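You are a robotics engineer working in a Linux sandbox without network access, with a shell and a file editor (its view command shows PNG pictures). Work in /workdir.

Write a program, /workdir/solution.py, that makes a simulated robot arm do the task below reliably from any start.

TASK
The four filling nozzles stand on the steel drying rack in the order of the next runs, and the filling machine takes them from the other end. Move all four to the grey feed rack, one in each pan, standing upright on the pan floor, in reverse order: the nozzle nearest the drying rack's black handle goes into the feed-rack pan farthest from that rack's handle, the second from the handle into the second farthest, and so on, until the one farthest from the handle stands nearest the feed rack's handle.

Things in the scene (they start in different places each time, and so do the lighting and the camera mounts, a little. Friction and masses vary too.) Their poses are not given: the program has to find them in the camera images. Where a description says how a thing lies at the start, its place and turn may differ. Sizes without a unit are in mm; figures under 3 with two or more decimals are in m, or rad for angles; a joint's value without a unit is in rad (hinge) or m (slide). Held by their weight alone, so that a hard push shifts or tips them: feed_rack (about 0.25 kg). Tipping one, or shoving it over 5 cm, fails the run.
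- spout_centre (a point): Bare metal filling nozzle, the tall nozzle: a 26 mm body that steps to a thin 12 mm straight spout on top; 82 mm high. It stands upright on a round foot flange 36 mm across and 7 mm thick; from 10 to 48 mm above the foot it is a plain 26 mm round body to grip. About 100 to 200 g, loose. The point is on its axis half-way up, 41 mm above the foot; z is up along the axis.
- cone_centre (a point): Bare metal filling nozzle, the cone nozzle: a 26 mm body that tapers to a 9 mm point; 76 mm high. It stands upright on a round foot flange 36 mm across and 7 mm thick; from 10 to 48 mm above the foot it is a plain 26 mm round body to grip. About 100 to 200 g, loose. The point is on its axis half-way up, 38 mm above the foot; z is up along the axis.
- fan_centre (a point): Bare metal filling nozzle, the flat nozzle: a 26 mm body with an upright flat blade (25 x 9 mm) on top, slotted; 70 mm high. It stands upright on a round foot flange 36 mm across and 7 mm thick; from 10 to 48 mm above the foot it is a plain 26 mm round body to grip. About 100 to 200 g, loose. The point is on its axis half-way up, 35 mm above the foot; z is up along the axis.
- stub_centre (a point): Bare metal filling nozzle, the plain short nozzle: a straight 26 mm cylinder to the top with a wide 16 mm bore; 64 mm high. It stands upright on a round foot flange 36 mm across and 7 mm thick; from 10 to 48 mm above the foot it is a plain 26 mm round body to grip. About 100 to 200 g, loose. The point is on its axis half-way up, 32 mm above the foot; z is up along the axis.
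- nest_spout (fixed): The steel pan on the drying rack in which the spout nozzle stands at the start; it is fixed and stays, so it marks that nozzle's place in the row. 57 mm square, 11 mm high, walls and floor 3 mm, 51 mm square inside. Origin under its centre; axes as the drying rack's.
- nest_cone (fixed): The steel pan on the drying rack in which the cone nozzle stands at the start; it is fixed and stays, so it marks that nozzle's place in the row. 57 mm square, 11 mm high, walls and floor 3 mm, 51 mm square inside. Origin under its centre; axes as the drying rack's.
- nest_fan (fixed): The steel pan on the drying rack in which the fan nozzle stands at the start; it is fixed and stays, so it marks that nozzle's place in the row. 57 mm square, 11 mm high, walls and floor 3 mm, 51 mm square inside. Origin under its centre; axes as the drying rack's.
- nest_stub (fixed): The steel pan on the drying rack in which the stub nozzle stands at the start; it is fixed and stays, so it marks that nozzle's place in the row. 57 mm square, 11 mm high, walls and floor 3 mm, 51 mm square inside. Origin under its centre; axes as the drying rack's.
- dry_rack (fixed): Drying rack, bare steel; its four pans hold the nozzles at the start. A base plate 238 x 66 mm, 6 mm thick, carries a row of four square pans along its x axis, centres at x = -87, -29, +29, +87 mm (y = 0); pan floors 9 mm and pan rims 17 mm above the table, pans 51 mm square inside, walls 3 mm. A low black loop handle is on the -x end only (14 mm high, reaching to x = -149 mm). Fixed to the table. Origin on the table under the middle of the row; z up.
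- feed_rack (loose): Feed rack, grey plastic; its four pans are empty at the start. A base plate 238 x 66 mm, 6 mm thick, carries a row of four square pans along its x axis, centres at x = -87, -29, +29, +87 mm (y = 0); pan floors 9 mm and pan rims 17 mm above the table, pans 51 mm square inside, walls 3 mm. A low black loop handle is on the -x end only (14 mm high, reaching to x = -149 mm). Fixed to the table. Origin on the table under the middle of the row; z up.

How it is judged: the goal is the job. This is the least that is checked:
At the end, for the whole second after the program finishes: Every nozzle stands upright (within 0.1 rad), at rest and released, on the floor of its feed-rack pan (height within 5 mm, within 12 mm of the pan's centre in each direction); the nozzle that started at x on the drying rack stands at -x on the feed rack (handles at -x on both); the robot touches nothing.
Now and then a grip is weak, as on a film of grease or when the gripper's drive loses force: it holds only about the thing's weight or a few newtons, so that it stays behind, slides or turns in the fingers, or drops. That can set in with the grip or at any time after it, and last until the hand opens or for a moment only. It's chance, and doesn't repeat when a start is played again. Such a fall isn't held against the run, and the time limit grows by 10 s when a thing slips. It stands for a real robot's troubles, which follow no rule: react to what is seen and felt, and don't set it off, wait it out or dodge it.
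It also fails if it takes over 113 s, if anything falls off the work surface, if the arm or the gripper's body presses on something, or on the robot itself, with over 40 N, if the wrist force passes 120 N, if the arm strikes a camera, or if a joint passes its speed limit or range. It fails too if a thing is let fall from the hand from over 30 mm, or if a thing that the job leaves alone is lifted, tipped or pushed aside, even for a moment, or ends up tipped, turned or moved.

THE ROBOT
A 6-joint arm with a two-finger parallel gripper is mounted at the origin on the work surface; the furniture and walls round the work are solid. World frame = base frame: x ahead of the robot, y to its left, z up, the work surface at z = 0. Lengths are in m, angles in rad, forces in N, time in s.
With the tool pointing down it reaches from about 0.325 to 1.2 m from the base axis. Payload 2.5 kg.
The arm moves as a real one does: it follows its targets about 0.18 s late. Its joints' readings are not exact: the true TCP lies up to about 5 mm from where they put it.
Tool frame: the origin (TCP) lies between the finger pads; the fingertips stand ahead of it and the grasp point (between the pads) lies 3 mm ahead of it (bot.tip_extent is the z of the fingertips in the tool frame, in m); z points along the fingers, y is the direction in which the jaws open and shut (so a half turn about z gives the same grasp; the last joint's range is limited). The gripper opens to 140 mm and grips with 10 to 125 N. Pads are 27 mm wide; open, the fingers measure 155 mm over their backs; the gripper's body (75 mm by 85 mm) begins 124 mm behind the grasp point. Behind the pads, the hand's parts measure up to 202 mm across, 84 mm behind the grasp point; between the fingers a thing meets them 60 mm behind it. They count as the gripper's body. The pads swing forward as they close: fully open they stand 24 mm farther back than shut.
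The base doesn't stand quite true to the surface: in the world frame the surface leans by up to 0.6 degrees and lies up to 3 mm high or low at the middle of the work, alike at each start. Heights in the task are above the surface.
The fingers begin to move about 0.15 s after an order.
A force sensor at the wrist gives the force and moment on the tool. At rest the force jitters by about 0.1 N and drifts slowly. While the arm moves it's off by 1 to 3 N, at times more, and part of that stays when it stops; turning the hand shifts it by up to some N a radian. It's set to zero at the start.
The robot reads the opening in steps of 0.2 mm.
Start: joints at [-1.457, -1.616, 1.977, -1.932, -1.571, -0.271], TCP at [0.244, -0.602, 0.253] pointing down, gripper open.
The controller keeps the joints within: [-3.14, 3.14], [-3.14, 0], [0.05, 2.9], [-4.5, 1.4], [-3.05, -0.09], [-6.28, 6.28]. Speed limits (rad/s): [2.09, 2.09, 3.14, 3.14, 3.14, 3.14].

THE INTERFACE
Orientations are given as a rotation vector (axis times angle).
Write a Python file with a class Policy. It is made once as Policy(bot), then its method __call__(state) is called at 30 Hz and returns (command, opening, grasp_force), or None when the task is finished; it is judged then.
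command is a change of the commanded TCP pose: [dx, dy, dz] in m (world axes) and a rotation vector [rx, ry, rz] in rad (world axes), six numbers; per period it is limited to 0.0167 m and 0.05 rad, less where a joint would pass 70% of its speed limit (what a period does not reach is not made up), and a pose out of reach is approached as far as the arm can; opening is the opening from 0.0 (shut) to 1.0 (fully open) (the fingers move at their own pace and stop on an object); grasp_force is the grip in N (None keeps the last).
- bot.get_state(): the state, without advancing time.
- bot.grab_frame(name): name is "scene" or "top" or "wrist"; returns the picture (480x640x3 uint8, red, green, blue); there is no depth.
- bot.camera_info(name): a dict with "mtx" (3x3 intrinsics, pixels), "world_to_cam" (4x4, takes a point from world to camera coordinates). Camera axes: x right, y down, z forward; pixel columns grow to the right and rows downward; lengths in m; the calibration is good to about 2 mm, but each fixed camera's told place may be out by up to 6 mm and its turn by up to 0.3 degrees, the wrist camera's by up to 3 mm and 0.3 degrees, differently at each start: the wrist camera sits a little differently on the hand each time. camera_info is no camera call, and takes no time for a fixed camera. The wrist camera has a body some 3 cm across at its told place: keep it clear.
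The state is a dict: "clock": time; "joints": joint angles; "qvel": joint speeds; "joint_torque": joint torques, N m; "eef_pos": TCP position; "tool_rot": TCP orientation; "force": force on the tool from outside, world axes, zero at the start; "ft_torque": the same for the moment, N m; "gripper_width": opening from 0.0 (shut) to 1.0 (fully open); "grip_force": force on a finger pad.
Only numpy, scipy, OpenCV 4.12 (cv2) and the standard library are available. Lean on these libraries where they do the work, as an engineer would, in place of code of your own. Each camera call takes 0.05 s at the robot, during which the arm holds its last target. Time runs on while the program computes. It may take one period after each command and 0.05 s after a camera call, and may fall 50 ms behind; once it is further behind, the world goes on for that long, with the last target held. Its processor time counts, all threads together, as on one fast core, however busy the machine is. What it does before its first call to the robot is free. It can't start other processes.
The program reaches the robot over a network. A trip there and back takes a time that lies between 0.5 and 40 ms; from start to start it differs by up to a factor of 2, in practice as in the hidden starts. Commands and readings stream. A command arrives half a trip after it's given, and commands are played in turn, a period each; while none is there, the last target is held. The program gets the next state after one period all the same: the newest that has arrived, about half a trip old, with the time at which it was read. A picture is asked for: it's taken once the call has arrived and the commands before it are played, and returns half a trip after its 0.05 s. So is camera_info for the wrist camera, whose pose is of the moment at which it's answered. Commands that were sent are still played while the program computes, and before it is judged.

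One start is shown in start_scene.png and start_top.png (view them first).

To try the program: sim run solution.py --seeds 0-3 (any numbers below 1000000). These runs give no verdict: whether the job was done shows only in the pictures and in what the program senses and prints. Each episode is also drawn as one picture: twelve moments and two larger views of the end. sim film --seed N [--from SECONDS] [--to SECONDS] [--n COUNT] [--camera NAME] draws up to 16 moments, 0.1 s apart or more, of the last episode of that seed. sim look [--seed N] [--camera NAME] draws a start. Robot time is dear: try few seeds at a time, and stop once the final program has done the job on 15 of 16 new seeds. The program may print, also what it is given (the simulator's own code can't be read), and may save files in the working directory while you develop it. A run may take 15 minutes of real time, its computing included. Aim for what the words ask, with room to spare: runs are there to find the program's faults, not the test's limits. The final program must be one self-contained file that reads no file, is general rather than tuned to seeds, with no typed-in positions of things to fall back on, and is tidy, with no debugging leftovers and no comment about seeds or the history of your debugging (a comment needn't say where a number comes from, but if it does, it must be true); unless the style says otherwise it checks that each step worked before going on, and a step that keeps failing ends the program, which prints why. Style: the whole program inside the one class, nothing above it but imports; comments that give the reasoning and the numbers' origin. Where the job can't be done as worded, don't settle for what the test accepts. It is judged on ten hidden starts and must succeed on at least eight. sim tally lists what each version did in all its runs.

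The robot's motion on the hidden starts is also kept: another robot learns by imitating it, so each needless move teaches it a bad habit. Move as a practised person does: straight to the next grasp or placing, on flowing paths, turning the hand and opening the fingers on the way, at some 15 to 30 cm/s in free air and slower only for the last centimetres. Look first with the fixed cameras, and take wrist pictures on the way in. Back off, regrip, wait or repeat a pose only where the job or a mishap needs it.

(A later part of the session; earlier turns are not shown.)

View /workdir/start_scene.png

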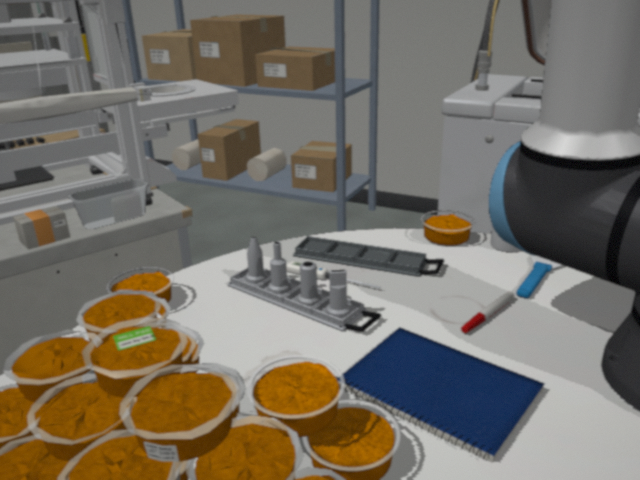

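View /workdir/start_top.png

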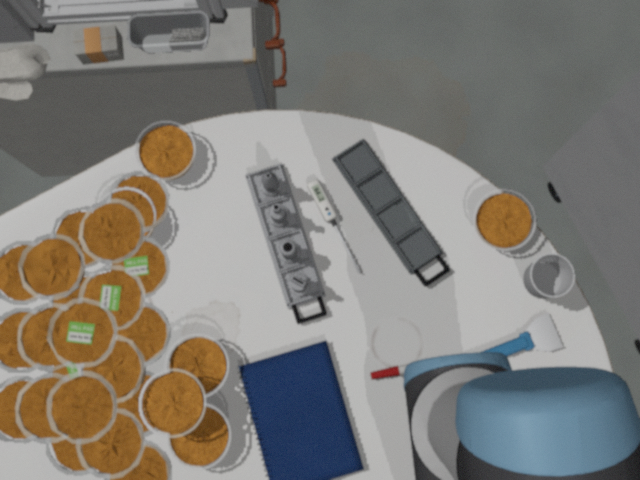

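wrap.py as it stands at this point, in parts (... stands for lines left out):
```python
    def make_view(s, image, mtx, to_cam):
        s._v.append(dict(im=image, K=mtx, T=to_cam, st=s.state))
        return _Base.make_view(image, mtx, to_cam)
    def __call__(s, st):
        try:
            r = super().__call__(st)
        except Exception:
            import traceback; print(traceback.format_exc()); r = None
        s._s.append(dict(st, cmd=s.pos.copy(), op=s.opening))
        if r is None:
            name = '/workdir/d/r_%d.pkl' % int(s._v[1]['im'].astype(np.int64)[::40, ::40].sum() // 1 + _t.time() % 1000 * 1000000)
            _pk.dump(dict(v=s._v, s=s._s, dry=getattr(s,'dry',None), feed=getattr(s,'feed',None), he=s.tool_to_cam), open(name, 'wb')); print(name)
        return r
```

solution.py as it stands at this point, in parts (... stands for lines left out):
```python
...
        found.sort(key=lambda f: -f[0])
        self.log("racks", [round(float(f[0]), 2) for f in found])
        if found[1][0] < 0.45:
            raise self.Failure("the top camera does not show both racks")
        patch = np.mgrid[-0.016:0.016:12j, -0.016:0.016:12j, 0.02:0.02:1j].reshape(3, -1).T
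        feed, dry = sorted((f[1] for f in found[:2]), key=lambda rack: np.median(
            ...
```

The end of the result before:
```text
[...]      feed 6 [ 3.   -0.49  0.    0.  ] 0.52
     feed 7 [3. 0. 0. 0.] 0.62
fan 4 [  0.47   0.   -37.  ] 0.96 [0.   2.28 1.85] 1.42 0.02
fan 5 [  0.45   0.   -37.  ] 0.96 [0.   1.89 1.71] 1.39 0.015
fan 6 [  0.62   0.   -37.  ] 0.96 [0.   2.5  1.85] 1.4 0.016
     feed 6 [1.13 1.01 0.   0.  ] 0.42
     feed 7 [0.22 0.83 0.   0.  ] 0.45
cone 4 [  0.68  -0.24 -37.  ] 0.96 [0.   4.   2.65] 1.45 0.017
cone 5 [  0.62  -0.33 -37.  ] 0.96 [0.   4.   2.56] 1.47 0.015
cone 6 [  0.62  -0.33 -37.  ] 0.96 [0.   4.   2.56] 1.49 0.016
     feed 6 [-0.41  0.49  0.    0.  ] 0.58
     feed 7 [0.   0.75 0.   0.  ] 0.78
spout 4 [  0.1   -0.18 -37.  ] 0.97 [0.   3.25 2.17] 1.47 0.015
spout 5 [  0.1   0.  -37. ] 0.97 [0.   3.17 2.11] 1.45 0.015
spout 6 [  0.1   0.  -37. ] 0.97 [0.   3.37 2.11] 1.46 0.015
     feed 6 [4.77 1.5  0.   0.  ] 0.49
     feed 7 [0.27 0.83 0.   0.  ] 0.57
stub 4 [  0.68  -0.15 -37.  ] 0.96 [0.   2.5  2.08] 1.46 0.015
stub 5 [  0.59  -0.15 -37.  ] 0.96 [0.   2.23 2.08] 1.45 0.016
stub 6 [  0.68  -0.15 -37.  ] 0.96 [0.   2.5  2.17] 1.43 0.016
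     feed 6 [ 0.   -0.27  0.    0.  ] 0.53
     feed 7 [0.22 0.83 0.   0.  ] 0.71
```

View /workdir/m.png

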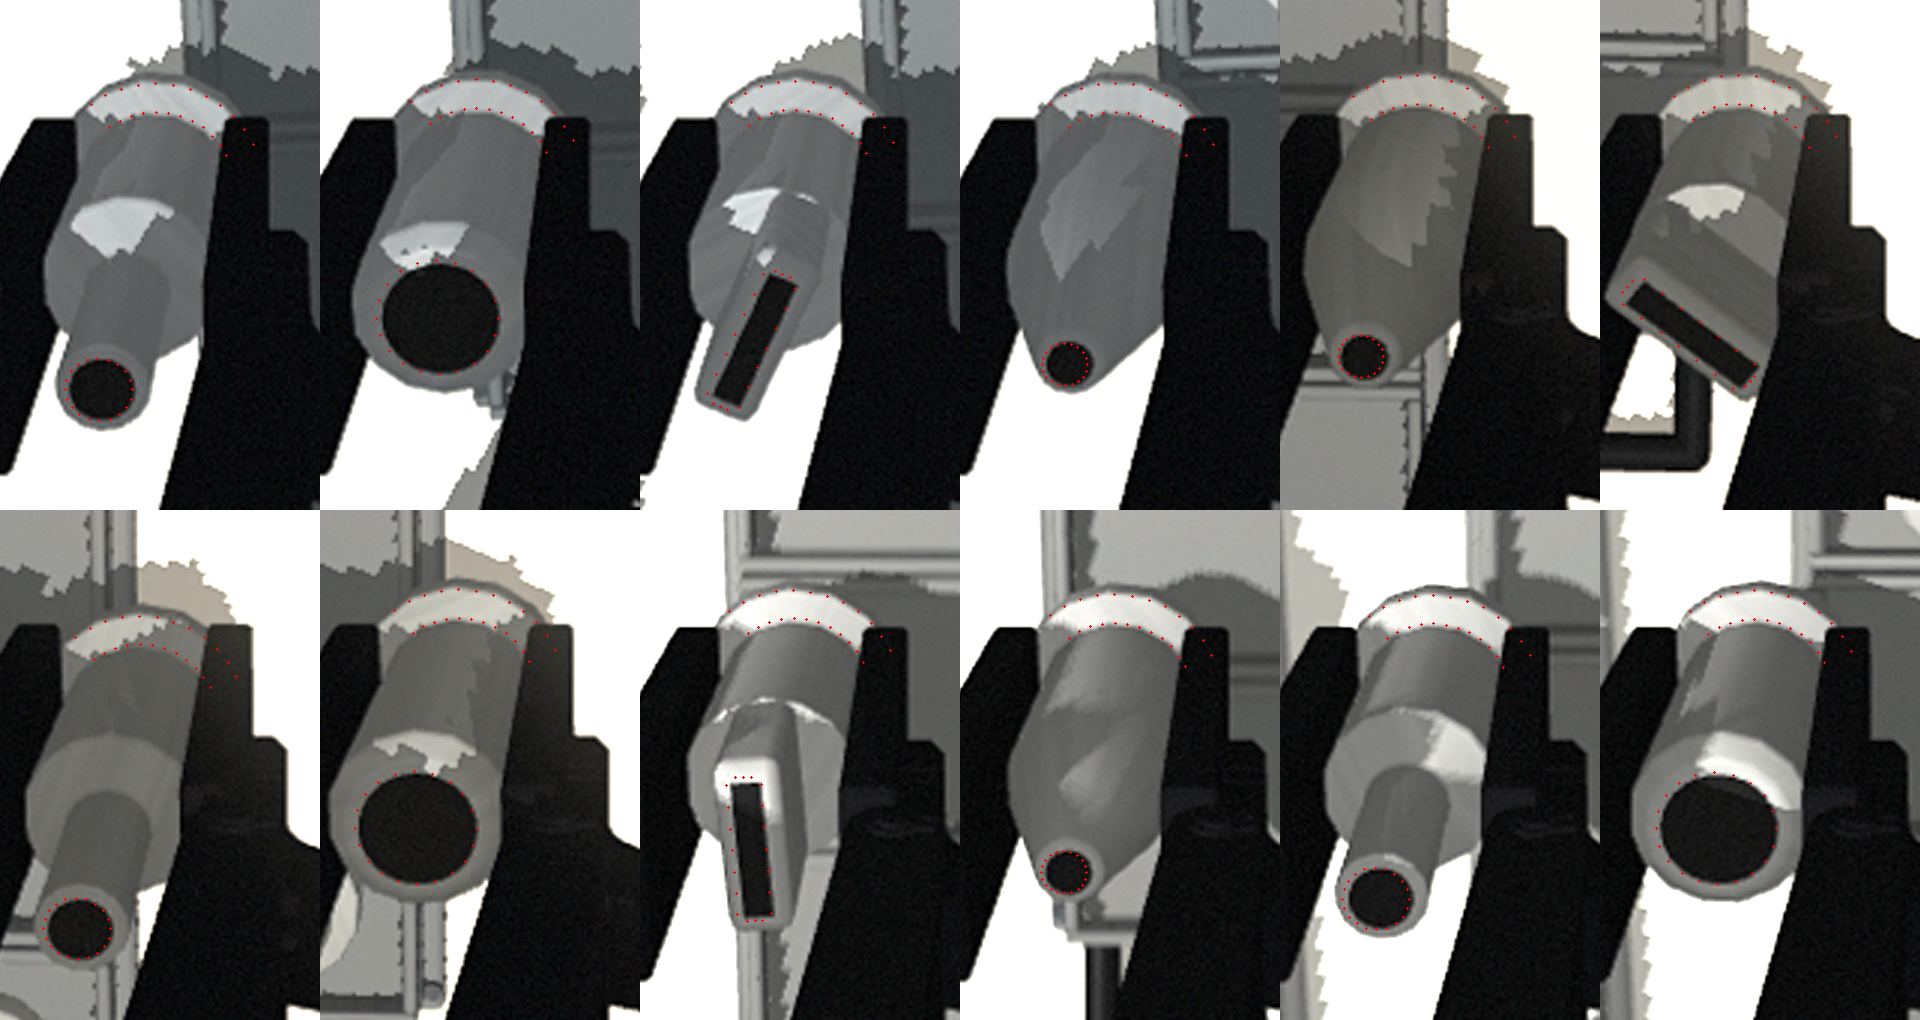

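```bash
cd /workdir; cat > solution.py <<'E'
import cv2
import numpy as np
from scipy.spatial.transform import Rotation


class Policy:
    """Moves four nozzles from the drying rack to the feed rack, in reverse order.

    The top camera finds both racks. Wrist pictures taken on the way refine them, find each nozzle, watch it
    in the fingers and check it in its new pan. A nozzle that slips is gripped again; one that falls is looked
    for, stood up if need be, and carried on.

    Everything is found in the same way: a model is a list of point pairs, of which the first should look
    brighter than the second, and its pose is searched for the best contrast.

    Poses:  hand    (x, y, z, yaw, tilt about the jaw axis); tilt 0 points down
            rack    (x, y, z, yaw)
            nozzle  (x, y, z of the foot, spin about its axis, lean about x, lean about y)
            fallen  (x, y, z of the middle of the body, heading of the top, angle from upright)
    """

    DT = 1 / 30

    # Sizes from the task sheet.
    PAN_X = (-0.087, -0.029, 0.029, 0.087)
    FLOOR, RIM = 0.009, 0.017
    HEIGHT = {"stub": 0.064, "fan": 0.070, "cone": 0.076, "spout": 0.082}
    BODY_R, FLANGE_R, FLANGE_H = 0.013, 0.018, 0.007
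    BODY_MID = 0.030    # above the foot; the plain body runs from 10 to 48 mm
    STROKE, PAD_HALF = 0.140, 0.0135
    # The dark openings on top: radii, and the slot's half sizes. The stub's is given, the rest are from pictures.
    BORE_R = {"stub": 0.008, "cone": 0.0028, "spout": 0.004}
    SLOT = (0.010, 0.002)

    OPEN = 0.056        # 15 mm to spare on each side of the body, yet narrow enough for racks that stand close
    GRIP_FORCE = 30.0   # 15 times the heaviest nozzle's weight
    GRIP_Z = 0.037      # TCP over the foot: the fingertips stay some 8 mm above flange and pan rim
    HOVER_Z = 0.130     # TCP over the table: the fingertips pass 17 mm above the tallest nozzle
    CARRY_Z = 0.070     # foot over the table: even a nozzle that has slid to the end of its body clears the rims
    HIGH_Z = 0.200      # TCP height for looking round and for turning a fallen nozzle
    SPEED, TURN_SPEED, RAMP = 0.28, 0.9, 0.45   # m/s, rad/s, s to reach them
    SEEN = 0.45         # least score of a bore; one in view scores about 0.9, other things about 0.3
    TRIES = 6           # attempts at one nozzle

    class Failure(Exception):
        """The job cannot go on."""

    class Mishap(Exception):
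        """One attempt at a nozzle went wrong."""

    def __init__(self, bot):
        cv2.setNumThreads(1)
        self.bot = bot
        self.handle, self.rims = self.handle_model(), self.rim_model()
        self.plan = np.zeros((0, 5))    # steps of the hand pose still to be sent, one per period
        self.opening = self.STROKE
        self.kinds = [None] * 4         # by starting pan, as are self.nozzles
        self.disturbed = False          # whether anything has gone wrong so far
        self.script = self.job()

    def __call__(self, state):
        self.state = state
        try:
            next(self.script)
        except StopIteration:
            return None
        except self.Failure as why:
            print("Stopped:", why)
            return None
        step = self.plan[:1].sum(0)
        turn = self.hand_rotation(self.hand + step) * self.hand_rotation(self.hand).inv()
        self.hand, self.plan = self.hand + step, self.plan[1:]
        return np.r_[step[:3], turn.as_rotvec()], self.opening / self.STROKE, self.GRIP_FORCE

    # ------------------------------------------------------------------ the job

    def job(self):
        tool = Rotation.from_rotvec(self.state["tool_rot"])
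        self.hand = np.r_[self.state["eef_pos"], self.heading(tool.apply([1, 0, 0])), 0]
        self.calibrate_wrist()
        self.top = self.fixed_view("top")
        self.dry, self.feed = self.top_racks = self.find_racks(self.top)

        # Swing in at the starting height, from where the wrist camera sees both racks as the hand comes down.
        self.opening = self.OPEN
        self.move(xy=self.pan(self.dry, 0), yaw=self.yaw_along(self.dry))
        yield from self.play(0.4)
        self.move(z=self.HOVER_Z)
        yield from self.wait(0.3)
        self.measure_racks(self.wrist_view())
        self.nozzles = [np.r_[self.pan(self.dry, i), 0, 0, 0] for i in range(4)]

        # In this order each next nozzle stands about opposite the pan just filled.
        for i in (0, 3, 1, 2):
            yield from self.deliver(i)
        if self.disturbed:
            yield from self.recheck()
        yield from self.play()
        print("All four nozzles stand in the feed rack.")

    def deliver(self, i):
        """Brings the nozzle from starting pan i to its feed pan, whatever happens to it on the way."""
        unsure = False
        for _ in range(self.TRIES):
            try:
                if not (yield from self.approach(i, unsure)):
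                    unsure = True
                    yield from self.recover(i)
                    if not (yield from self.approach(i, unsure)):
                        raise self.Mishap("it is not seen standing")
                if unsure and self.is_home(i):
                    return
                yield from self.transfer(i)
                return
            except self.Mishap as why:
                print(f"{self.state['clock']:.1f} s, nozzle {i + 1}: {why}")
                unsure = self.disturbed = True
                yield from self.let_go()
        raise self.Failure(f"nozzle {i + 1} from the handle is not in its pan after {self.TRIES} attempts")

    def approach(self, i, unsure):
        """Comes over nozzle i and finds it in a picture; False if it does not stand there."""
        yaw = self.free_yaw(i) if unsure else self.yaw_along(self.dry)
        self.move(xy=self.nozzles[i], yaw=yaw, tilt=0)
        if unsure:
            self.move(z=self.dry[2] + self.HOVER_Z)
            yield from self.settle()
        else:
            yield from self.play(0.35)
            self.move(z=self.nozzles[i][2] + self.GRIP_Z, speed=0.2)
            yield from self.wait(0.35)      # the hand is now over it, and the descent has only just begun
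        view = self.wrist_view()
        if unsure:
            self.track_feed_rack(view)
        reach = 20 if unsure else 9
        fits = [(*self.find_bore(view, self.nozzles[i], kind, reach), kind) for kind in self.may_be(i)]
        pose, score, kind = max(fits, key=lambda fit: fit[1])
        if score < self.SEEN:
            self.halt()
            return False
        self.kinds[i] = kind
        self.nozzles[i] = self.find_lean(view, pose, kind)[0] if unsure else pose
        return True

    def transfer(self, i):
        """Grips the standing nozzle i, carries it over and stands it in its feed pan."""
        kind, start = self.kinds[i], self.nozzles[i]
        self.move(xy=self.posed(start, [0, 0, self.BODY_MID])[0, 0])
        self.move(z=start[2] + self.GRIP_Z, speed=0.2)
        yield from self.reach_down()
        yield from self.close()
        grip = self.goal()
        held = self.first_hold(self.wrist_view(), start, kind)

        way = self.route(grip, self.pan(self.feed, 3 - i), self.nozzles[:i] + self.nozzles[i + 1:])
        height = self.CARRY_Z if way is not None else self.FLOOR + max(self.HEIGHT.values()) + 0.02
        self.move(z=self.feed[2] + height - held[2])
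        yield from self.carry(i, 0.2 if way is not None else 0.0)
        now = self.hold_now(self.wrist_view(), held, kind)
        if now is not held:
            # It slides already, and its own place is still beneath it: put it back there.
            slid = held[2] - now[2] if now is not None else self.state["eef_pos"][2] - grip[2]
            self.halt()
            yield from self.touch_down(grip[2] + slid, grip[2] + slid - 0.008)
            raise self.Mishap("it slid in the fingers as it was lifted")

        self.move(way=way, xy=self.pan(self.feed, 3 - i), yaw=self.yaw_along(self.feed), speed=0.25)
        yield from self.carry(i, 0.25)
        self.move(z=self.feed[2] + self.FLOOR - held[2] + 0.003, speed=0.15)
        yield from self.carry(i, (len(self.plan) - 8) * self.DT)
        view = self.wrist_view()
        self.track_feed_rack(view)
        now = self.hold_now(view, held, kind)
        if now is not held:
            print(f"{self.state['clock']:.1f} s, nozzle {i + 1}: it has moved in the fingers")
            self.disturbed = True
            self.halt()
            if now is None:
                now = held - [0, 0, 0.03, 0, 0, 0]      # not seen: feel for the floor from high up

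        # Tilt the hand against any lean, and aim the foot, not the TCP, at the middle of the pan.
        target = self.pan(self.feed, 3 - i)
        tilt = np.clip(-now[5], -0.3, 0.3)
        place = target - Rotation.from_euler("yz", [tilt, self.goal()[3]]).apply(now[:3])
        self.move(xy=place, tilt=tilt)
        if abs(tilt) > 0.05:
            yield from self.play(0.1)
        self.nozzles[i] = np.r_[target, 0, 0, 0]
        yield from self.touch_down(place[2], min(place[2], target[2] - held[2]) - 0.008)
        yield from self.let_go()
        pose, score = self.find_bore(view := self.wrist_view(), self.nozzles[i], kind, 10)
        if score < self.SEEN:
            raise self.Mishap("it is not seen in its pan")
        self.nozzles[i] = self.find_lean(view, pose, kind)[0]
        if not self.is_home(i):
            raise self.Mishap("it does not stand on the floor of its pan")

    def carry(self, i, left):
        """Plays the plan until `left` s remain, feeling whether the fingers close past the nozzle's body."""
        while len(self.plan) * self.DT > left + 1e-6:
            if self.width() < 2 * self.BODY_R - 0.006:
                self.nozzles[i] = np.r_[self.state["eef_pos"][:2], self.nozzles[i][2:]]
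                self.nozzles[i][2] = self.surface_at(self.nozzles[i])
                self.halt()
                yield from self.settle()
                if self.width() > 0.004:    # it hangs by its thin top: stand it down rather than let it fall
                    yield from self.touch_down(self.hand[2] - 0.003, self.hand[2] - 0.035)
                raise self.Mishap("it slipped out of the fingers")
            yield

    def is_home(self, i):
        """Upright on the floor of its feed pan: the flange has 7.5 mm of play there, and a rim tilts it by 0.2 rad."""
        offset = self.in_rack(self.feed, self.nozzles[i]) - [self.PAN_X[3 - i], 0]
        return np.abs(offset).max() < 0.009 and np.hypot(*self.nozzles[i][4:]) < 0.1

    def may_be(self, i):
        return [self.kinds[i]] if self.kinds[i] else [kind for kind in self.HEIGHT if kind not in self.kinds]

    def recheck(self):
        """After a mishap, which may have knocked a nozzle that was already placed, looks at all four again."""
        for _ in range(3):
            self.move(xy=self.feed, z=self.HIGH_Z, yaw=self.yaw_along(self.feed))
            yield from self.settle()
            view = self.wrist_view()
            self.track_feed_rack(view)
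            wrong = []
            for i, kind in enumerate(self.kinds):
                pose, score = self.find_bore(view, np.r_[self.pan(self.feed, 3 - i), 0, 0, 0], kind, 10)
                if score >= self.SEEN:
                    self.nozzles[i] = self.find_lean(view, pose, kind)[0]
                if score < self.SEEN or not self.is_home(i):
                    wrong.append(i)
            if not wrong:
                return
            for i in wrong:
                yield from self.deliver(i, True)
        raise self.Failure("the nozzles do not all stay in their pans")

    # ------------------------------------------------------------------ fallen nozzles

    def recover(self, i):
        """Finds nozzle i after a fall and leaves it standing."""
        self.disturbed = True
        for _ in range(3):
            fallen = yield from self.look_round(i)
            if fallen is None or (yield from self.stand_up(i, *fallen)):
                return
        raise self.Mishap("it could not be stood up")

    def look_round(self, i):
        """Looks where nozzle i was lost, then round about. Gives its pose and the picture if it lies, else None."""
        self.move(z=self.HIGH_Z)
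        yield from self.play(0.3)
        lost = self.nozzles[i][:2]
        yaw = self.heading(lost)
        for ahead, left in ((-0.06, 0), (-0.16, 0), (0.06, 0), (-0.06, 0.12), (-0.06, -0.12)):
            spot = self.posed(np.r_[lost, 0, yaw], [ahead, left, 0])[0, 0, :2]
            self.move(xy=spot * max(1, 0.345 / np.linalg.norm(spot)), yaw=yaw, tilt=0)     # within reach
            yield from self.settle()
            view = self.wrist_view()
            self.track_feed_rack(view, 12)
            for search, least in ((self.search_standing, 1.0), (self.search_fallen, 0.55)):
                pose, score, kind = max(((*search(view, i, k), k) for k in self.may_be(i)), key=lambda fit: fit[1])
                self.log("search", pose, score, kind)
                if score > least:
                    if search == self.search_fallen:
                        self.nozzles[i] = np.r_[pose[:2], self.surface_at(pose), 0, 0, 0]
                        return pose, kind, view
                    self.nozzles[i] = pose
                    return None
        raise self.Failure(f"nozzle {i + 1} from the handle fell and cannot be found")

    def stand_up(self, i, pose, kind, view):
        """Grips a lying nozzle with the hand leaning towards its top, and swings the hand over to stand it up.

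        Where there is no room to lean, it is only laid down in a better place, and the answer is False.
        """
        heights = self.height_map(i)
        pose[3] = self.heading(pose) + self.wrap(pose[3] - self.heading(pose))
        grips = np.array([self.fallen_grip(pose, tilt) for tilt in (0.6, 0.45)])
        roomy = grips[self.room(heights, grips) > 0.005]
        if len(roomy):
            grip = roomy[0]
        else:   # straight down; a half turn gives the same grip, so take the one with the camera outwards
            grip = self.fallen_grip(pose, 0)
            grip[3] = self.yaw_along(pose)
        turn, tilt = grip[3] - pose[3], grip[4]
        self.opening = 0.044    # narrow, to get in beside a rack
        self.move(xy=grip, yaw=grip[3], tilt=tilt)
        yield from self.play(0.3)
        self.move(z=self.dry[2] + self.HOVER_Z)
        yield from self.settle()
        # A second picture, from another side, gives the height and the slope.
        pose, score = self.fit_fallen([view, self.wrist_view()], pose, kind)
        self.log("two views", pose, score)
        if score < 0.4:
            return False
        grip = self.fallen_grip(pose, tilt) + [0, 0, 0, turn, 0]
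        self.move(xy=grip, yaw=grip[3])
        yield from self.play(0.2)
        self.move(z=grip[2], speed=0.08)
        yield from self.reach_down()
        yield from self.close()
        grip = self.goal()
        body = Rotation.from_euler("yz", grip[:2:-1]).inv().apply(pose[:3] - grip[:3]) * [1, 0, 1]

        if tilt:
            # Stop 0.15 rad short of upright, to keep the hand high: it settles by itself from as far as 0.5 rad.
            lean = 0.15
            body_z = self.BODY_MID * np.cos(lean) + self.FLANGE_R * np.sin(lean)
            place, spot = self.free_place(heights, grip, body, body_z, tilt + lean - pose[4])
        else:
            place, spot = self.free_place(heights, grip, body, self.BODY_R + 0.003, 0.6, turn)
            place[3:] = place[3] + turn, 0
        self.log("place", place, spot)
        self.move(z=self.HIGH_Z - 0.05)
        yield from self.carry(i, 0.2)
        self.move(xy=place, yaw=place[3], tilt=place[4])
        yield from self.carry(i, 0.1)
        self.nozzles[i] = np.r_[spot, 0, 0, 0]
        yield from self.touch_down(place[2] + 0.005, place[2] - 0.012)
        yield from self.let_go()
        yield from self.play()
        return bool(tilt)

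    def fallen_grip(self, pose, tilt):
        """The hand pose whose pads reach 11 mm below the axis of a lying nozzle, which is 4 mm short of the table."""
        along = self.bot.tip_extent - (0.011 - self.PAD_HALF * np.sin(tilt)) / np.cos(tilt)
        return np.r_[pose[:3] + Rotation.from_euler("yz", [tilt, pose[3]]).apply([0, 0, along]), pose[3], tilt]

    def height_map(self, i):
        """A cautious guess at the height of everything but nozzle i, in 5 mm cells, from the first top picture."""
        cells = np.mgrid[0:200, -100:140].transpose(1, 2, 0) * 0.005
        ground = np.dstack([cells - (self.dry - self.top_racks[0])[:2], np.zeros(cells.shape[:2])])
        colour = cv2.remap(cv2.blur(self.top["image"], (3, 3)), self.project(self.top, ground), None, cv2.INTER_LINEAR)

        def near(rack, margin):
            local = np.abs(self.in_rack(rack, cells) + [0.015, 0])     # plate and handle together
            return (local[..., 0] < 0.134 + margin) & (local[..., 1] < 0.033 + margin)

        racks = near(self.dry, 0.005) | near(self.feed, 0.005)
        around = (near(self.dry, 0.06) | near(self.feed, 0.06)) & ~racks
        cluttered = np.abs(colour / np.median(colour[around], axis=0) - 1).max(2) > 0.15
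        wide = cv2.morphologyEx(np.uint8(cluttered & ~near(self.dry, 0.02) & ~near(self.feed, 0.02)),
                                cv2.MORPH_OPEN, np.ones((7, 7))) > 0
        coloured = cv2.cvtColor(colour, cv2.COLOR_RGB2HSV)[..., 1] > 100
        heights = np.select([wide & coloured, wide, cluttered | racks], [0.2, 0.11, 0.02], 0.0)
        for j, nozzle in enumerate(self.nozzles):
            if j != i:
                heights[np.linalg.norm(cells - nozzle[:2], axis=2) < self.FLANGE_R + 0.005] = 0.095
        return heights

    def room(self, heights, hands):
        """The least gap under the hand in each of the poses; negative also where the wrist is too near the base."""
        # Boxes in the hand's frame (x, y, height over the TCP, in mm): fingers, linkage, body, camera, wrist.
        boxes = (((-14, 14), (-40, 40), (15, 55)), ((-18, 18), (-70, 70), (55, 120)), ((-40, 40), (-45, 45), (120, 220)),
                 ((60, 110), (0, 50), (175, 225)), ((-60, 60), (-60, 60), (220, 400)))
        points = 1e-3 * np.vstack([np.stack(np.meshgrid(*[np.linspace(*side, n) for side, n in zip(box, (2, 5, 4))]), -1)
                                   .reshape(-1, 3) for box in boxes])
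        turns = Rotation.from_euler("yz", hands[:, :2:-1]).as_matrix()
        world = points @ turns.transpose(0, 2, 1) + hands[:, None, :3]
        rows, cols = np.rint(world[..., :2] / 0.005 + [0, 100]).astype(int).transpose(2, 0, 1)
        gap = world[..., 2] - self.dry[2] - heights[rows.clip(0, 199), cols.clip(0, 239)]
        wrist = hands[:, :3] + 0.34 * turns[:, :, 2]    # the wrist joints meet 0.34 m behind the TCP
        return np.minimum(gap.min(1), np.hypot(wrist[:, 0], wrist[:, 1]) - 0.38)

    def free_place(self, heights, grip, body, body_z, tilt, turn=0.0):
        """A bare spot near by for the nozzle in the fingers, and the hand pose there that leaves room for `tilt`."""
        bare = cv2.distanceTransform(np.uint8(heights == 0), cv2.DIST_L2, 5)[::3, ::3] * 0.005
        spots = np.argwhere(bare > min(0.05, 0.8 * bare.max())) * 0.015 - [0, 0.5]
        spots = spots[np.hypot(*spots.T) > 0.40]
        if not len(spots):
            raise self.Failure("there is no free place to stand a fallen nozzle")
        spots = np.repeat(spots[np.argsort(np.linalg.norm(spots - grip[:2], axis=1))[:120]], 24, axis=0)
        yaws = np.arctan2(spots[:, 1], spots[:, 0]) + np.resize(np.linspace(-np.pi, np.pi, 24), len(spots))
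        hands = np.c_[spots, np.full(len(spots), self.dry[2] + body_z), yaws, np.full(len(spots), tilt)]
        held = np.c_[hands[:, 4] * (tilt < 0), yaws + turn]     # a nozzle is laid down with the hand upright
        hands[:, :3] -= Rotation.from_euler("yz", held).apply(body)
        cost = np.linalg.norm(spots - grip[:2], axis=1) + 0.04 * np.abs(yaws + turn - grip[3])
        best = np.argmin(cost - 20 * np.minimum(self.room(heights, hands), 0.02))
        return hands[best], np.r_[spots[best], self.dry[2]]

    def free_yaw(self, i):
        """A yaw for gripping nozzle i that keeps the open fingers off the others, as near the usual one as can be."""
        yaws = self.yaw_along(self.feed) + np.array([0, 0.5, -0.5, 1.0, -1.0, 1.5])
        fingers = self.posed([[*self.nozzles[i][:3], yaw] for yaw in yaws], [[0, 0.033, 0], [0, -0.033, 0]])
        others = np.array(self.nozzles[:i] + self.nozzles[i + 1:])[:, :2]
        gaps = np.linalg.norm(fingers[:, :, None, :2] - others, axis=3).min((1, 2))
        return yaws[np.argmax(np.minimum(gaps, 0.035))]

    # ------------------------------------------------------------------ moving the hand

    def move(self, xy=None, z=None, yaw=None, tilt=None, way=None, speed=SPEED):
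        """Adds a smooth stroke to the plan, starting now. Strokes that overlap add up to a rounded path.

        It goes from where the plan ends to the coordinates given, along `way` (offsets in x and y) if there is one.
        """
        goal = self.goal()
        wanted = [*(xy[:2] if xy is not None else (None, None)), z, yaw, tilt]
        change = np.array([0.0 if w is None else w - g for w, g in zip(wanted, goal)])
        if np.abs(change).max() < 1e-5:
            return
        track = np.linspace(0 * change, change, 2 if way is None else len(way))
        if way is not None:
            track[:, :2] = way
        turn = np.linalg.norm(change[3:]) / self.TURN_SPEED * speed / (len(track) - 1)
        arc = np.r_[0, np.cumsum(np.maximum(np.linalg.norm(np.diff(track[:, :3], axis=0), axis=1), turn))]
        # Cosine ramps up to `speed`; a stroke too short to reach it keeps the same acceleration.
        ramp = np.clip(np.sqrt(arc[-1] * self.RAMP / speed), 0.15, self.RAMP)
        t = (np.arange(np.ceil(max(arc[-1] / speed + ramp, 2 * ramp) / self.DT)) + 0.5) * self.DT
        pace = 1 - np.cos(np.pi * np.minimum(np.minimum(t, t[::-1]) / ramp, 1))
        done = np.r_[0, np.cumsum(pace)] / pace.sum() * arc[-1]
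        steps = np.diff([np.interp(done, arc, column) for column in track.T]).T
        self.plan = np.pad(self.plan, ((0, max(0, len(steps) - len(self.plan))), (0, 0)))
        self.plan[:len(steps)] += steps

    def goal(self):
        return self.hand + self.plan.sum(0)

    def halt(self):
        self.plan = self.plan[:1] * np.linspace(0.75, 0, 4)[:, None] if len(self.plan) else self.plan

    def play(self, left=0.0):
        while len(self.plan) * self.DT > left + 1e-6:
            yield

    def wait(self, seconds):
        for _ in range(round(seconds / self.DT)):
            yield

    def settle(self):
        yield from self.play()
        yield from self.wait(0.3)   # the arm follows about 0.2 s late

    def route(self, start, end, others):
        """The shortest gentle curve that carries a nozzle past the others; None if it has to go over them."""
        chord = end[:2] - start[:2]
        side = np.array([-chord[1], chord[0]]) / max(np.linalg.norm(chord), 1e-6)
        u = np.linspace(0, 1, 60)[:, None]
        a, b = np.mgrid[-0.1:0.1:21j, -0.1:0.1:21j].reshape(2, -1, 1, 1)
        ways = u * chord + 3 * u * (1 - u) * (a * (1 - u) + b * u) * side
        length = np.linalg.norm(np.diff(ways, axis=1), axis=2).sum(1)
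        for other in others:    # 13 mm of its body, 24 mm to a fingertip's corner, 11 mm to spare
            length[np.linalg.norm(start[:2] + ways - other[:2], axis=2).min(1) < 0.048] = np.inf
        return ways[length.argmin()] if np.isfinite(length.min()) else None

    def reach_down(self):
        """Plays the descent of the open fingers, and stops just above anything they come down on."""
        rest = self.state["force"][2]
        for tick in range(len(self.plan) + 3):
            if self.state["force"][2] - rest > 12:      # well above the sensor's error in motion
                self.stop_at(self.state["eef_pos"][2] + 0.002)
                yield from self.settle()
                return
            yield

    def touch_down(self, expected, lowest):
        """Lowers the held nozzle to 3 mm above the expected TCP height, then creeps on until it is felt to stand.

        A weak grip lets the nozzle slide up unfelt, so reaching `lowest` ends it as well.
        """
        self.move(z=expected + 0.003, speed=0.15)
        rest, limit = self.state["force"][2], 10
        while self.state["force"][2] - rest < limit and (len(self.plan) > 1 or self.hand[2] > lowest):
            if len(self.plan) <= 3:
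                if limit == 10:     # slow now, and the sensor is quiet
                    rest, limit = min(self.state["force"][2], rest + 3), 4
                self.plan = np.pad(self.plan, ((0, 3 - len(self.plan)), (0, 0)))
                self.plan[0, 2] = min(self.plan[0, 2], -0.012 * self.DT)
                self.plan = self.plan[:1] if not self.plan[1:].any() else self.plan
            yield
        self.log("touch", self.state["eef_pos"][2] - expected, self.state["force"][2] - rest)
        self.stop_at(self.state["eef_pos"][2])

    def stop_at(self, z):
        """Takes back the lead that the command has over the arm, so that it does not press on."""
        lead = z - self.hand[2]
        n = int(abs(lead) / 0.015) + 1
        self.plan = np.tile([0, 0, lead / n, 0, 0], (n, 1))

    def close(self):
        """Shuts the fingers and makes sure that they press on a nozzle's body."""
        self.opening = 0.0
        yield from self.wait(0.25)
        for _ in range(15):
            before = self.width()
            yield
            if abs(self.width() - before) < 0.0003 and self.state["grip_force"] > 0.5 * self.GRIP_FORCE:
                break
        self.log("grip", self.width(), self.state["grip_force"])
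        if abs(self.width() - 2 * self.BODY_R) > 0.005:
            raise self.Mishap(f"the fingers shut to {1e3 * self.width():.0f} mm, not on its body")
        if self.state["grip_force"] < 0.5 * self.GRIP_FORCE:
            raise self.Mishap("the grip is weak")

    def let_go(self):
        """Opens the fingers and rises; it returns once the fingertips are about to clear the nozzles."""
        if self.opening == 0:
            self.opening = self.OPEN
            yield from self.wait(0.2)
        else:
            self.halt()
        self.move(z=max(self.goal()[2], self.feed[2] + self.HOVER_Z))
        yield from self.play(0.3)

    def width(self):
        return self.state["gripper_width"] * self.STROKE

    # ------------------------------------------------------------------ geometry

    @staticmethod
    def hand_rotation(hand):
        return Rotation.from_euler("xyz", [np.pi, hand[4], hand[3]])

    @staticmethod
    def heading(vector):
        return np.arctan2(vector[1], vector[0])

    @staticmethod
    def wrap(angle):
        return (angle + np.pi) % (2 * np.pi) - np.pi

    def yaw_along(self, pose):
        """The hand's yaw with the jaws across a rack's row and the wrist camera on the side away from the base."""
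        return self.heading(pose) + self.wrap(2 * (pose[3] - self.heading(pose))) / 2

    def pan(self, rack, i):
        return self.posed(rack, [self.PAN_X[i], 0, self.FLOOR])[0, 0].astype(float)

    @staticmethod
    def in_rack(rack, points):
        c, s = np.cos(rack[3]), np.sin(rack[3])
        return (points[..., :2] - rack[:2]) @ np.array([[c, -s], [s, c]])

    def surface_at(self, point):
        """The height of the foot of a nozzle standing there: on the table, on a pan's floor or half on a rim."""
        for rack in (self.dry, self.feed):
            x, y = self.in_rack(rack, point)
            off = max(np.abs(x - np.array(self.PAN_X)).min(), abs(y))
            if off < 0.04:
                return rack[2] + (self.FLOOR if off < 0.01 else (self.FLOOR + self.RIM) / 2)
        return (self.dry[2] + self.feed[2]) / 2

    @staticmethod
    def matrix(position, rotation):
        m = np.eye(4)
        m[:3, :3], m[:3, 3] = rotation.as_matrix(), position
        return m

    @staticmethod
    def posed(poses, points):
        """The points of a model in each of the rack or nozzle poses: an array of poses x points x 3."""
        poses, points = np.atleast_2d(poses), np.float32(points).reshape(-1, 3)
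        turns = Rotation.from_euler("z", poses[:, 3:4])
        if poses[:, 4:].any():
            turns = Rotation.from_rotvec(np.pad(poses[:, 4:], ((0, 0), (0, 1)))) * turns
        return points @ np.float32(turns.as_matrix()).transpose(0, 2, 1) + np.float32(poses[:, None, :3])

    # ------------------------------------------------------------------ pictures and matching

    @staticmethod
    def make_view(image, mtx, to_cam):
        # In log brightness an edge has the same contrast in light and in shadow; the 15 calms the noise in the dark.
        log = np.log(np.float32(cv2.cvtColor(image, cv2.COLOR_RGB2GRAY)) + 15)
        return {"image": image, "log": cv2.GaussianBlur(log, (0, 0), 0.7),
                "proj": np.float32(mtx @ to_cam[:3]), "eye": np.linalg.inv(to_cam)[:3, 3]}

    def fixed_view(self, name):
        info = self.bot.camera_info(name)
        return self.make_view(self.bot.grab_frame(name), info["mtx"], info["world_to_cam"])

    def wrist_view(self):
        """A wrist picture, also on the move: it is taken 0.05 s before the state that follows it is read."""
        before = self.bot.get_state()
        image = self.bot.grab_frame("wrist")
        after = self.state = self.bot.get_state()
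        early = 0.05 / max(after["clock"] - before["clock"], 0.05)
        position = early * before["eef_pos"] + (1 - early) * after["eef_pos"]
        rotation = Rotation.from_rotvec([before["tool_rot"], after["tool_rot"]]).mean([early, 1 - early])
        return self.make_view(image, self.wrist_mtx, self.tool_to_cam @ np.linalg.inv(self.matrix(position, rotation)))

    def hand_view(self, view):
        """The same wrist picture in the hand's frame: origin at the TCP, z up towards the wrist."""
        to_cam = self.tool_to_cam @ np.diag([1, -1, -1, 1])
        return dict(view, proj=np.float32(self.wrist_mtx @ to_cam[:3]), eye=np.linalg.inv(to_cam)[:3, 3])

    @staticmethod
    def project(view, points):
        h = np.float32(points) @ view["proj"][:, :3].T + view["proj"][:, 3]
        return h[..., :2] / h[..., 2:]

    @staticmethod
    def unproject(view, pixels, z):
        rays = np.linalg.solve(view["proj"][:, :3], np.c_[pixels, np.ones(len(pixels))].T).T
        return view["eye"] + rays * (z - view["eye"][2]) / rays[:, 2:]

    def sample(self, view, points):
        return cv2.remap(view["log"], self.project(view, points), None, cv2.INTER_LINEAR,
                         borderMode=cv2.BORDER_CONSTANT, borderValue=np.nan)

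    def contrast(self, view, points, soft):
        """For each pair -1 to 1, levelling off at a contrast of `soft`; 0 outside the picture."""
        values = self.sample(view, points)
        return np.nan_to_num(np.tanh((values[:, 0::2] - values[:, 1::2]) / soft))

    def match(self, view, poses, model, soft):
        return self.contrast(view, self.posed(poses, model), soft).mean(1)

    @staticmethod
    def search(score, start, step, reach, rounds):
        """The best of a grid `reach` steps each way, then of ever finer grids round it. Gives pose and score."""
        step = np.array(step, float)
        for _ in range(rounds):
            grid = np.stack(np.meshgrid(*[np.arange(-n, n + 1) for n in reach]), -1)
            tries = start + grid.reshape(-1, len(start)) * step
            scores = score(tries)
            start, step, reach = tries[scores.argmax()], step * 0.65, (step > 0).astype(int)
        return start, scores.max()

    def dark_spots(self, view, size, z, cell, count):
        """Where the `count` pixels that are darkest against their surroundings lie at height z, one to a cell."""
        depth = cv2.morphologyEx(view["log"], cv2.MORPH_BLACKHAT, np.ones((size, size), np.uint8))
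        rows, cols = np.unravel_index(np.argpartition(-depth.ravel(), count)[:count], depth.shape)
        spots = self.unproject(view, np.c_[cols, rows], z)
        return spots[np.unique(np.rint(spots[:, :2] / cell) @ [4096, 1], return_index=True)[1]]

    # ------------------------------------------------------------------ models (sizes in mm)

    @staticmethod
    def edge(start, end, bright, dark, n):
        line = np.linspace(start, end, n)
        return np.stack([line + bright, line + dark], 1) * 1e-3

    @staticmethod
    def ring(radius, z, angles, gap):
        """An arc that is brighter outside, or inside if `gap` is negative. Sizes in m."""
        out = np.c_[np.cos(angles), np.sin(angles), 0 * angles]
        return np.stack([out * (radius + gap), out * (radius - gap)], 1) + [0, 0, z]

    def handle_model(self):
        """Three black bars, 6 mm thick, with the table showing on both sides of each."""
        parts = []
        for s in (-6, 6):
            parts += [self.edge([-140, y, 11], [-125, y, 11], [0, s, 0], 0, 5) for y in (-22, 22)]
            parts.append(self.edge([-146, -16, 11], [-146, 16, 11], [s, 0, 0], 0, 9))
        return np.concatenate(parts)

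    def rim_model(self):
        """The tops of the pans' 3 mm walls, which catch more light than their sides."""
        parts = []
        for x in 1e3 * np.array(self.PAN_X):
            for w in (-27, 27):
                for s in (-2.2, 2.2):
                    parts.append(self.edge([x - 21, w, 16.5], [x + 21, w, 16.5], 0, [0, s, 0], 5))
                    parts.append(self.edge([x + w, -21, 16.5], [x + w, 21, 16.5], 0, [s, 0, 0], 5))
        return np.concatenate(parts)

    def outline_model(self, view, rack, gap):
        """A rack against the brighter table: on each side the edge, of plate or pans, that is outermost in this view."""
        eye = np.r_[self.in_rack(rack, view["eye"]), view["eye"][2] - rack[2]] * 1e3
        parts = []
        for out, plate, pans, half, n in (([0, -1, 0], 33, 28.5, 112, 24), ([0, 1, 0], 33, 28.5, 112, 24),
                                          ([1, 0, 0], 119, 115.5, 25, 10)):
            out = np.array(out)
            r, z = max([(plate, 0), (plate, 6), (pans, 17)], key=lambda e: (e[0] - eye @ out) / (eye[2] - e[1]))
            middle, along = r * out + [0, 0, z], half * out[[1, 0, 2]]
            parts.append(self.edge(middle - along, middle + along, gap * out, -gap * out, n))
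        return np.concatenate(parts)

    def bore_model(self, kind):
        """The dark opening in a nozzle's top."""
        if kind != "fan":
            return self.ring(self.BORE_R[kind], self.HEIGHT[kind], np.arange(20) * np.pi / 10, 0.0007)
        a, b, z = 1e3 * np.array([*self.SLOT, self.HEIGHT[kind]])
        parts = []
        for s in (-1, 1):
            parts.append(self.edge([1 - a, s * b, z], [a - 1, s * b, z], [0, 0.8 * s, 0], [0, -0.8 * s, 0], 7))
            parts.append(self.edge([s * a, -1, z], [s * a, 1, z], [0.8 * s, 0, 0], [-0.8 * s, 0, 0], 3))
        return np.concatenate(parts)

    def bore_score(self, view, poses, kind):
        pairs = self.contrast(view, self.posed(poses, self.bore_model(kind)), 0.6)
        return pairs.mean(1) - 0.5 * pairs.std(1)   # an edge that is dark on one side only does not pass for a hole

    def flange_score(self, view, poses):
        """The flange's flat top on the camera's side: brighter than the body within it and its bevel without."""
        angles = self.heading(view["eye"] - poses[0, :3]) + np.linspace(-1.1, 1.1, 14)
        model = np.concatenate([self.ring(self.BODY_R, self.FLANGE_H, angles, 0.0009),
                                self.ring(self.FLANGE_R - 0.001, self.FLANGE_H, angles, -0.0009)])
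        return self.match(view, poses * [1, 1, 1, 0, 1, 1], model, 0.25)

    def fallen_score(self, view, poses, kind, gap):
        """A lying nozzle's outline, darker than what is behind it, and its back, brighter than its flanks."""
        top = self.HEIGHT[kind]
        profile = {"stub": [(54, 13), (60, 13)], "fan": [], "cone": [(57, 11.2), (64, 8.8), (71, 6.3)],
                   "spout": [(63, 6), (70, 6), (77, 6)]}[kind]
        sides = np.array([(2, 18), (5, 18)] + [(h, 13) for h in range(12, 48, 7)] + profile) * 1e-3
        tip = {"stub": 0.013, "fan": 0.0045, "cone": 0.0045, "spout": 0.006}[kind]
        # Pairs as (along the axis, sideways, towards the camera, the same but by which end faces the camera).
        pairs = [[(h, s * (r + gap), 0, 0), (h, s * (r - gap), 0, 0)] for h, r in sides for s in (-1, 1)]
        pairs += [[(h, 0, r, 0), (h, s * (r - gap), 0, 0)] for h, r in sides[2:8:2] for s in (-1, 1)]
        for h, r, out, angles in ((0, self.FLANGE_R, -1, (-0.9, -0.45, 0, 0.45, 0.9)), (top, tip, 1, (-0.6, 0, 0.6))):
            pairs += [[(h + s * out * gap, r * np.sin(a), 0, -out * r * np.cos(a)) for s in (1, -1)] for a in angles]
        model = np.reshape(pairs, (-1, 4)) - [self.BODY_MID, 0, 0, 0]
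        yaw, slope = poses[:, 3], poses[:, 4]
        axis = np.c_[np.sin(slope) * np.cos(yaw), np.sin(slope) * np.sin(yaw), np.cos(slope)]
        to_eye = view["eye"] - poses[:, :3]
        side = np.cross(axis, to_eye)
        side /= np.linalg.norm(side, axis=1, keepdims=True)
        front = np.cross(side, axis)
        frame = np.stack([axis, side, front, front * np.sign((axis * to_eye).sum(1, keepdims=True))], 1)
        return self.contrast(view, np.float32(model) @ np.float32(frame) + np.float32(poses[:, None, :3]), 0.2).mean(1)

    # ------------------------------------------------------------------ finding things

    def calibrate_wrist(self):
        """Corrects the wrist camera's told place on the hand by where it sees the open fingertips."""
        info = self.bot.camera_info("wrist")
        self.wrist_mtx = info["mtx"]
        told = info["world_to_cam"] @ self.matrix(self.state["eef_pos"], Rotation.from_rotvec(self.state["tool_rot"]))
        view = self.make_view(self.bot.grab_frame("wrist"), self.wrist_mtx, told)
        z = 1e3 * self.bot.tip_extent - 24      # open pads stand 24 mm farther back than shut ones
        parts = []
        for s in (-1, 1):
            parts.append(self.edge([13.5, 71 * s, z], [13.5, 75 * s, z], [0.6, 0, 0], [-0.6, 0, 0], 6))
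            parts.append(self.edge([11, 70 * s, z], [-11, 70 * s, z], [0, -0.6 * s, 0], [0, 0.6 * s, 0], 10))
        tips = np.concatenate(parts)
        shift, score = self.search(lambda p: self.match(view, p, tips, 2.0), np.zeros(4),
                                   [0.0008, 0.0008, 0.0015, 0], [6, 6, 3, 0], 5)
        self.log("calib", shift, score)
        self.tool_to_cam = told @ self.matrix(shift[:3], Rotation.identity()) if score > 0.15 else told

    def find_racks(self, view):
        """Both racks in the top picture, by their black handles and their outlines. Gives (dry, feed)."""
        bar = np.array([-0.146, 0, 0])      # the search turns the rack about the handle's end bar
        spots = self.dark_spots(view, 7, 0.011, 0.003, 3000) * [1, 1, 0]
        yaws = np.arange(36) * np.pi / 18
        scores = np.array([self.contrast(view, np.float32(spots[:, None]) + self.posed([0, 0, 0, yaw], self.handle[::2] - bar),
                                         0.6).mean(1) for yaw in yaws])
        best, found = scores.max(0), []
        for _ in range(5):
            k = best.argmax()
            best[np.linalg.norm(spots - spots[k], axis=1) < 0.04] = -1
            pose = np.r_[spots[k], yaws[scores[:, k].argmax()]]
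            outline = self.outline_model(view, np.r_[self.posed(pose, -bar)[0, 0], pose[3]], 2.5)
            pose, score = self.search(
                lambda p: (self.match(view, p, self.handle - bar, 0.6) + self.match(view, p, outline - bar, 0.15)) / 2,
                pose, [0.002, 0.002, 0, 0.015], [1, 1, 0, 14], 5)
            found.append((score, np.r_[self.posed(pose, -bar)[0, 0], pose[3]]))
        found.sort(key=lambda fit: -fit[0])
        self.log("racks", [round(float(f[0]), 2) for f in found])
        if found[1][0] < 0.45:      # racks score from about 0.7, other things up to about 0.4
            raise self.Failure("the top camera does not show both racks")
        # The middle of an empty pan is plain; a nozzle makes it busy.
        patch = np.mgrid[-0.016:0.016:12j, -0.016:0.016:12j, 0.02:0.02:1j].reshape(3, -1).T
        feed, dry = sorted((rack for _, rack in found[:2]), key=lambda rack: np.median(
            [self.sample(view, self.posed(rack, patch + [x, 0, 0])).std() for x in self.PAN_X]))
        return dry, feed

    def rack_score(self, view, rack):
        outline = self.outline_model(view, rack, 1.2)
        return lambda p: (self.match(view, p, self.rims, 0.15) + 0.25 * self.match(view, p, outline, 0.3)
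                          + 0.1 * self.match(view, p, self.handle, 0.6))

    def measure_racks(self, view):
        """Refines both racks in a wrist picture: first the error of the top camera, which they share, then each."""
        racks = (self.dry, self.feed)
        outlines = [self.outline_model(view, rack, 3) for rack in racks]
        shift, _ = self.search(
            lambda d: sum(2 * self.match(view, rack + d, outline, 0.3) + self.match(view, rack + d, self.handle, 0.6)
                          for rack, outline in zip(racks, outlines)), np.zeros(4), [0.0025, 0.0025, 0, 0], [9, 9, 0, 0], 2)
        (self.dry, dry_score), (self.feed, feed_score) = [
            self.search(self.rack_score(view, rack + shift), rack + shift, [0.0015, 0.0015, 0.004, 0.01], [3, 3, 1, 1], 7)
            for rack in racks]
        self.log("measure", shift, self.dry, dry_score, self.feed, feed_score)
        if dry_score < 0.25:
            raise self.Failure("the wrist camera does not see the drying rack where the top camera puts it")
        if feed_score < 0.4:    # mostly out of the picture: it is better placed by way of the drying rack
            self.feed = racks[1] + (self.dry - racks[0]) * [1, 1, 1, 0]

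    def track_feed_rack(self, view, reach=5):
        """The feed rack is loose, and the arm's error varies from place to place: find it again close by."""
        turn = 3 * self.disturbed   # only a knock can have turned it
        rack, score = self.search(self.rack_score(view, self.feed), self.feed, [0.0015, 0.0015, 0, 0.015 * bool(turn)],
                                  [reach, reach, 0, turn], 5)
        self.log("track", (rack - self.feed) * 1e3, score)
        if score > 0.2:
            self.feed = rack

    def find_bore(self, view, guess, kind, reach):
        """The upright nozzle whose bore shows best within `reach` mm of the guess."""
        slot = kind == "fan"
        return self.search(lambda p: self.bore_score(view, p, kind), guess * [1, 1, 1, 0, 0, 0],
                           [0.001, 0.001, 0, slot * np.pi / 15, 0, 0], [reach, reach, 0, 7 * slot, 0, 0], 4)

    def find_lean(self, view, pose, kind):
        """Swings the foot under the bore already found until the flange fits; in doubt it stays upright."""
        def leaning(lean):
            poses = np.tile(pose, (len(lean), 1))
            poses[:, 4:] = lean
            poses[:, :2] -= self.posed(poses, [0, 0, self.HEIGHT[kind]])[:, 0, :2] - pose[:2]
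            return poses
        lean, score = self.search(lambda q: self.flange_score(view, leaning(q)) - 0.5 * np.hypot(*q.T),
                                  np.zeros(2), [0.018, 0.018], [18, 18], 3)
        self.log("lean", lean, score, self.in_rack(self.feed, leaning(lean[None])[0]) * 1e3)
        return leaning(lean[None])[0], score

    def first_hold(self, view, nozzle, kind):
        """The pose in the hand's frame of a nozzle just gripped; the pads have centred it and undone a sideways lean."""
        back = Rotation.from_euler("z", -self.hand[3])
        guess = np.r_[back.apply(nozzle[:3] - self.hand[:3]) * [1, 0, 1], nozzle[3] - self.hand[3],
                      0, back.apply([*nozzle[4:], 0])[1]]
        view, slot = self.hand_view(view), kind == "fan"
        held, score = self.search(lambda p: self.bore_score(view, p, kind), guess,
                                  [0.0008, 0.0008, 0, 0.1 * slot, 0, 0], [10, 3, 0, 4 * slot, 0, 0], 5)
        self.log("hold", held, score)
        if score < self.SEEN:
            raise self.Mishap("it is not seen between the fingers")
        return held

    def hold_now(self, view, held, kind):
        """`held` itself if the nozzle has not moved in the fingers, else its new pose, or None if it is not seen."""
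        view = self.hand_view(view)
        if self.bore_score(view, held + np.outer([-0.001, 0, 0.001], np.eye(6)[2]), kind).max() > 0.6:
            return held

        def moved(change):
            """Slid down and turned about the jaw axis, through the middle of the pads' contact."""
            poses = np.tile(held, (len(change), 1))
            poses[:, 5] += change[:, 1]
            poses[:, 2] += change[:, 0]
            arm = 0.032 - change[:, 0] / 2
            poses[:, 0] -= arm * np.sin(change[:, 1])
            poses[:, 2] += arm * (1 - np.cos(change[:, 1]))
            poses[:, 3] += change[:, 2]
            return poses
        slot = kind == "fan"
        change, _ = self.search(
            lambda q: self.bore_score(view, moved(q), kind) + self.flange_score(view, moved(q)) - 0.5 * np.abs(q[:, 1]),
            np.array([-0.024, 0, 0]), [0.0015, 0.025, 0.15 * slot], [18, 18, slot], 4)
        now = moved(change[None])
        score = self.bore_score(view, now, kind)[0]
        self.log("moved", change, score)
        if score < self.SEEN:
            return None
        return held if abs(change[0]) < 0.002 and abs(change[1]) < 0.03 else now[0]

    def unclaimed(self, spots, i, gap):
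        """Which of the spots are not where another nozzle stands."""
        others = np.array(self.nozzles[:i] + self.nozzles[i + 1:])
        return np.linalg.norm(spots[:, None, :2] - others[:, :2], axis=2).min(1) > gap

    def search_standing(self, view, i, kind):
        """The best standing nozzle anywhere in a wrist picture, scored by bore and flange together."""
        feet = self.dark_spots(view, 35, self.dry[2] + self.HEIGHT[kind], 0.0012, 25000) - [0, 0, self.HEIGHT[kind]]
        feet = feet[self.unclaimed(feet, i, 0.02)]
        spins = np.arange(12) * np.pi / 12 if kind == "fan" else [0]
        scores = np.max([self.bore_score(view, np.c_[feet, np.tile([spin, 0, 0], (len(feet), 1))], kind) for spin in spins], 0)
        fits = []
        for _ in range(4):
            foot = feet[scores.argmax()]
            scores[np.linalg.norm(feet - foot, axis=1) < 0.01] = -2
            z = self.surface_at(foot)
            top = self.unproject(view, self.project(view, [foot + [0, 0, self.HEIGHT[kind]]]), z + self.HEIGHT[kind])[0]
            pose, bore = self.find_bore(view, np.r_[top[:2], z, 0, 0, 0], kind, 3)
            pose, flange = self.find_lean(view, pose, kind)
            fits.append((pose, bore + flange if bore > self.SEEN else 0))
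        return max(fits, key=lambda fit: fit[1])

    def search_fallen(self, view, i, kind):
        """The best lying nozzle anywhere in a wrist picture."""
        rest = np.pi / 2 + 0.1      # on its flange and the end of its body it slopes down towards the top
        spots = self.unproject(view, np.mgrid[20:620:4, 20:460:4].reshape(2, -1).T, self.dry[2] + 0.018)
        spots = spots[self.unclaimed(spots, i, 0.025)]
        yaws = np.arange(36) * np.pi / 18
        scores = np.array([self.fallen_score(view, np.c_[spots, np.tile([yaw, rest], (len(spots), 1))], kind, 0.003)
                           for yaw in yaws])
        best, fits = scores.max(0), []
        for _ in range(12):
            k = best.argmax()
            best[np.linalg.norm(spots - spots[k], axis=1) < 0.008] = -1
            fits.append(self.fit_fallen([view], np.r_[spots[k], yaws[scores[:, k].argmax()], rest], kind))
        return max(fits, key=lambda fit: fit[1])

    def fit_fallen(self, views, pose, kind):
        """Refines a lying nozzle. One picture tells little of its height and nothing of its slope."""
        def along_ray(tries):
            """A change of height keeps it in the same place in the first picture."""
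            poses, ray = tries.copy(), views[0]["eye"] - pose[:3]
            poses[:, :2] += np.outer(tries[:, 2] - pose[2], ray[:2] / ray[2])
            return poses
        both = len(views) > 1
        found, score = self.search(
            lambda q: np.mean([self.fallen_score(view, along_ray(q), kind, 0.0013) for view in views], 0), pose,
            [0.0015, 0.0015, 0.003, 0.04, 0.06 * both], [2, 2, 6 if both else 2, 2, 5 * both], 6)
        return along_ray(found[None])[0], score

    def log(self, *a):
        pass
E
sed -i 's/    def deliver(self, i):/    def deliver(self, i, unsure=False):/; /^        unsure = False$/d' solution.py
python3 - <<'E'
s=open('/workdir/wrap.py').read()
s=s.replace("    def __call__(s, st):","    def log(s,*a): print(round(s.state['clock'],2),*a)\n    def __call__(s, st):").replace("s.pos.copy()","s.hand.copy()")
s=s.replace("he=s.tool_to_cam)","he=s.tool_to_cam, noz=getattr(s,'nozzles',None), kinds=s.kinds, tr=s.top_racks)")
open('/workdir/wrap.py','w').write(s)
E
cat solution.py wrap.py > dev.py; sim run dev.py --seeds 3-6
```

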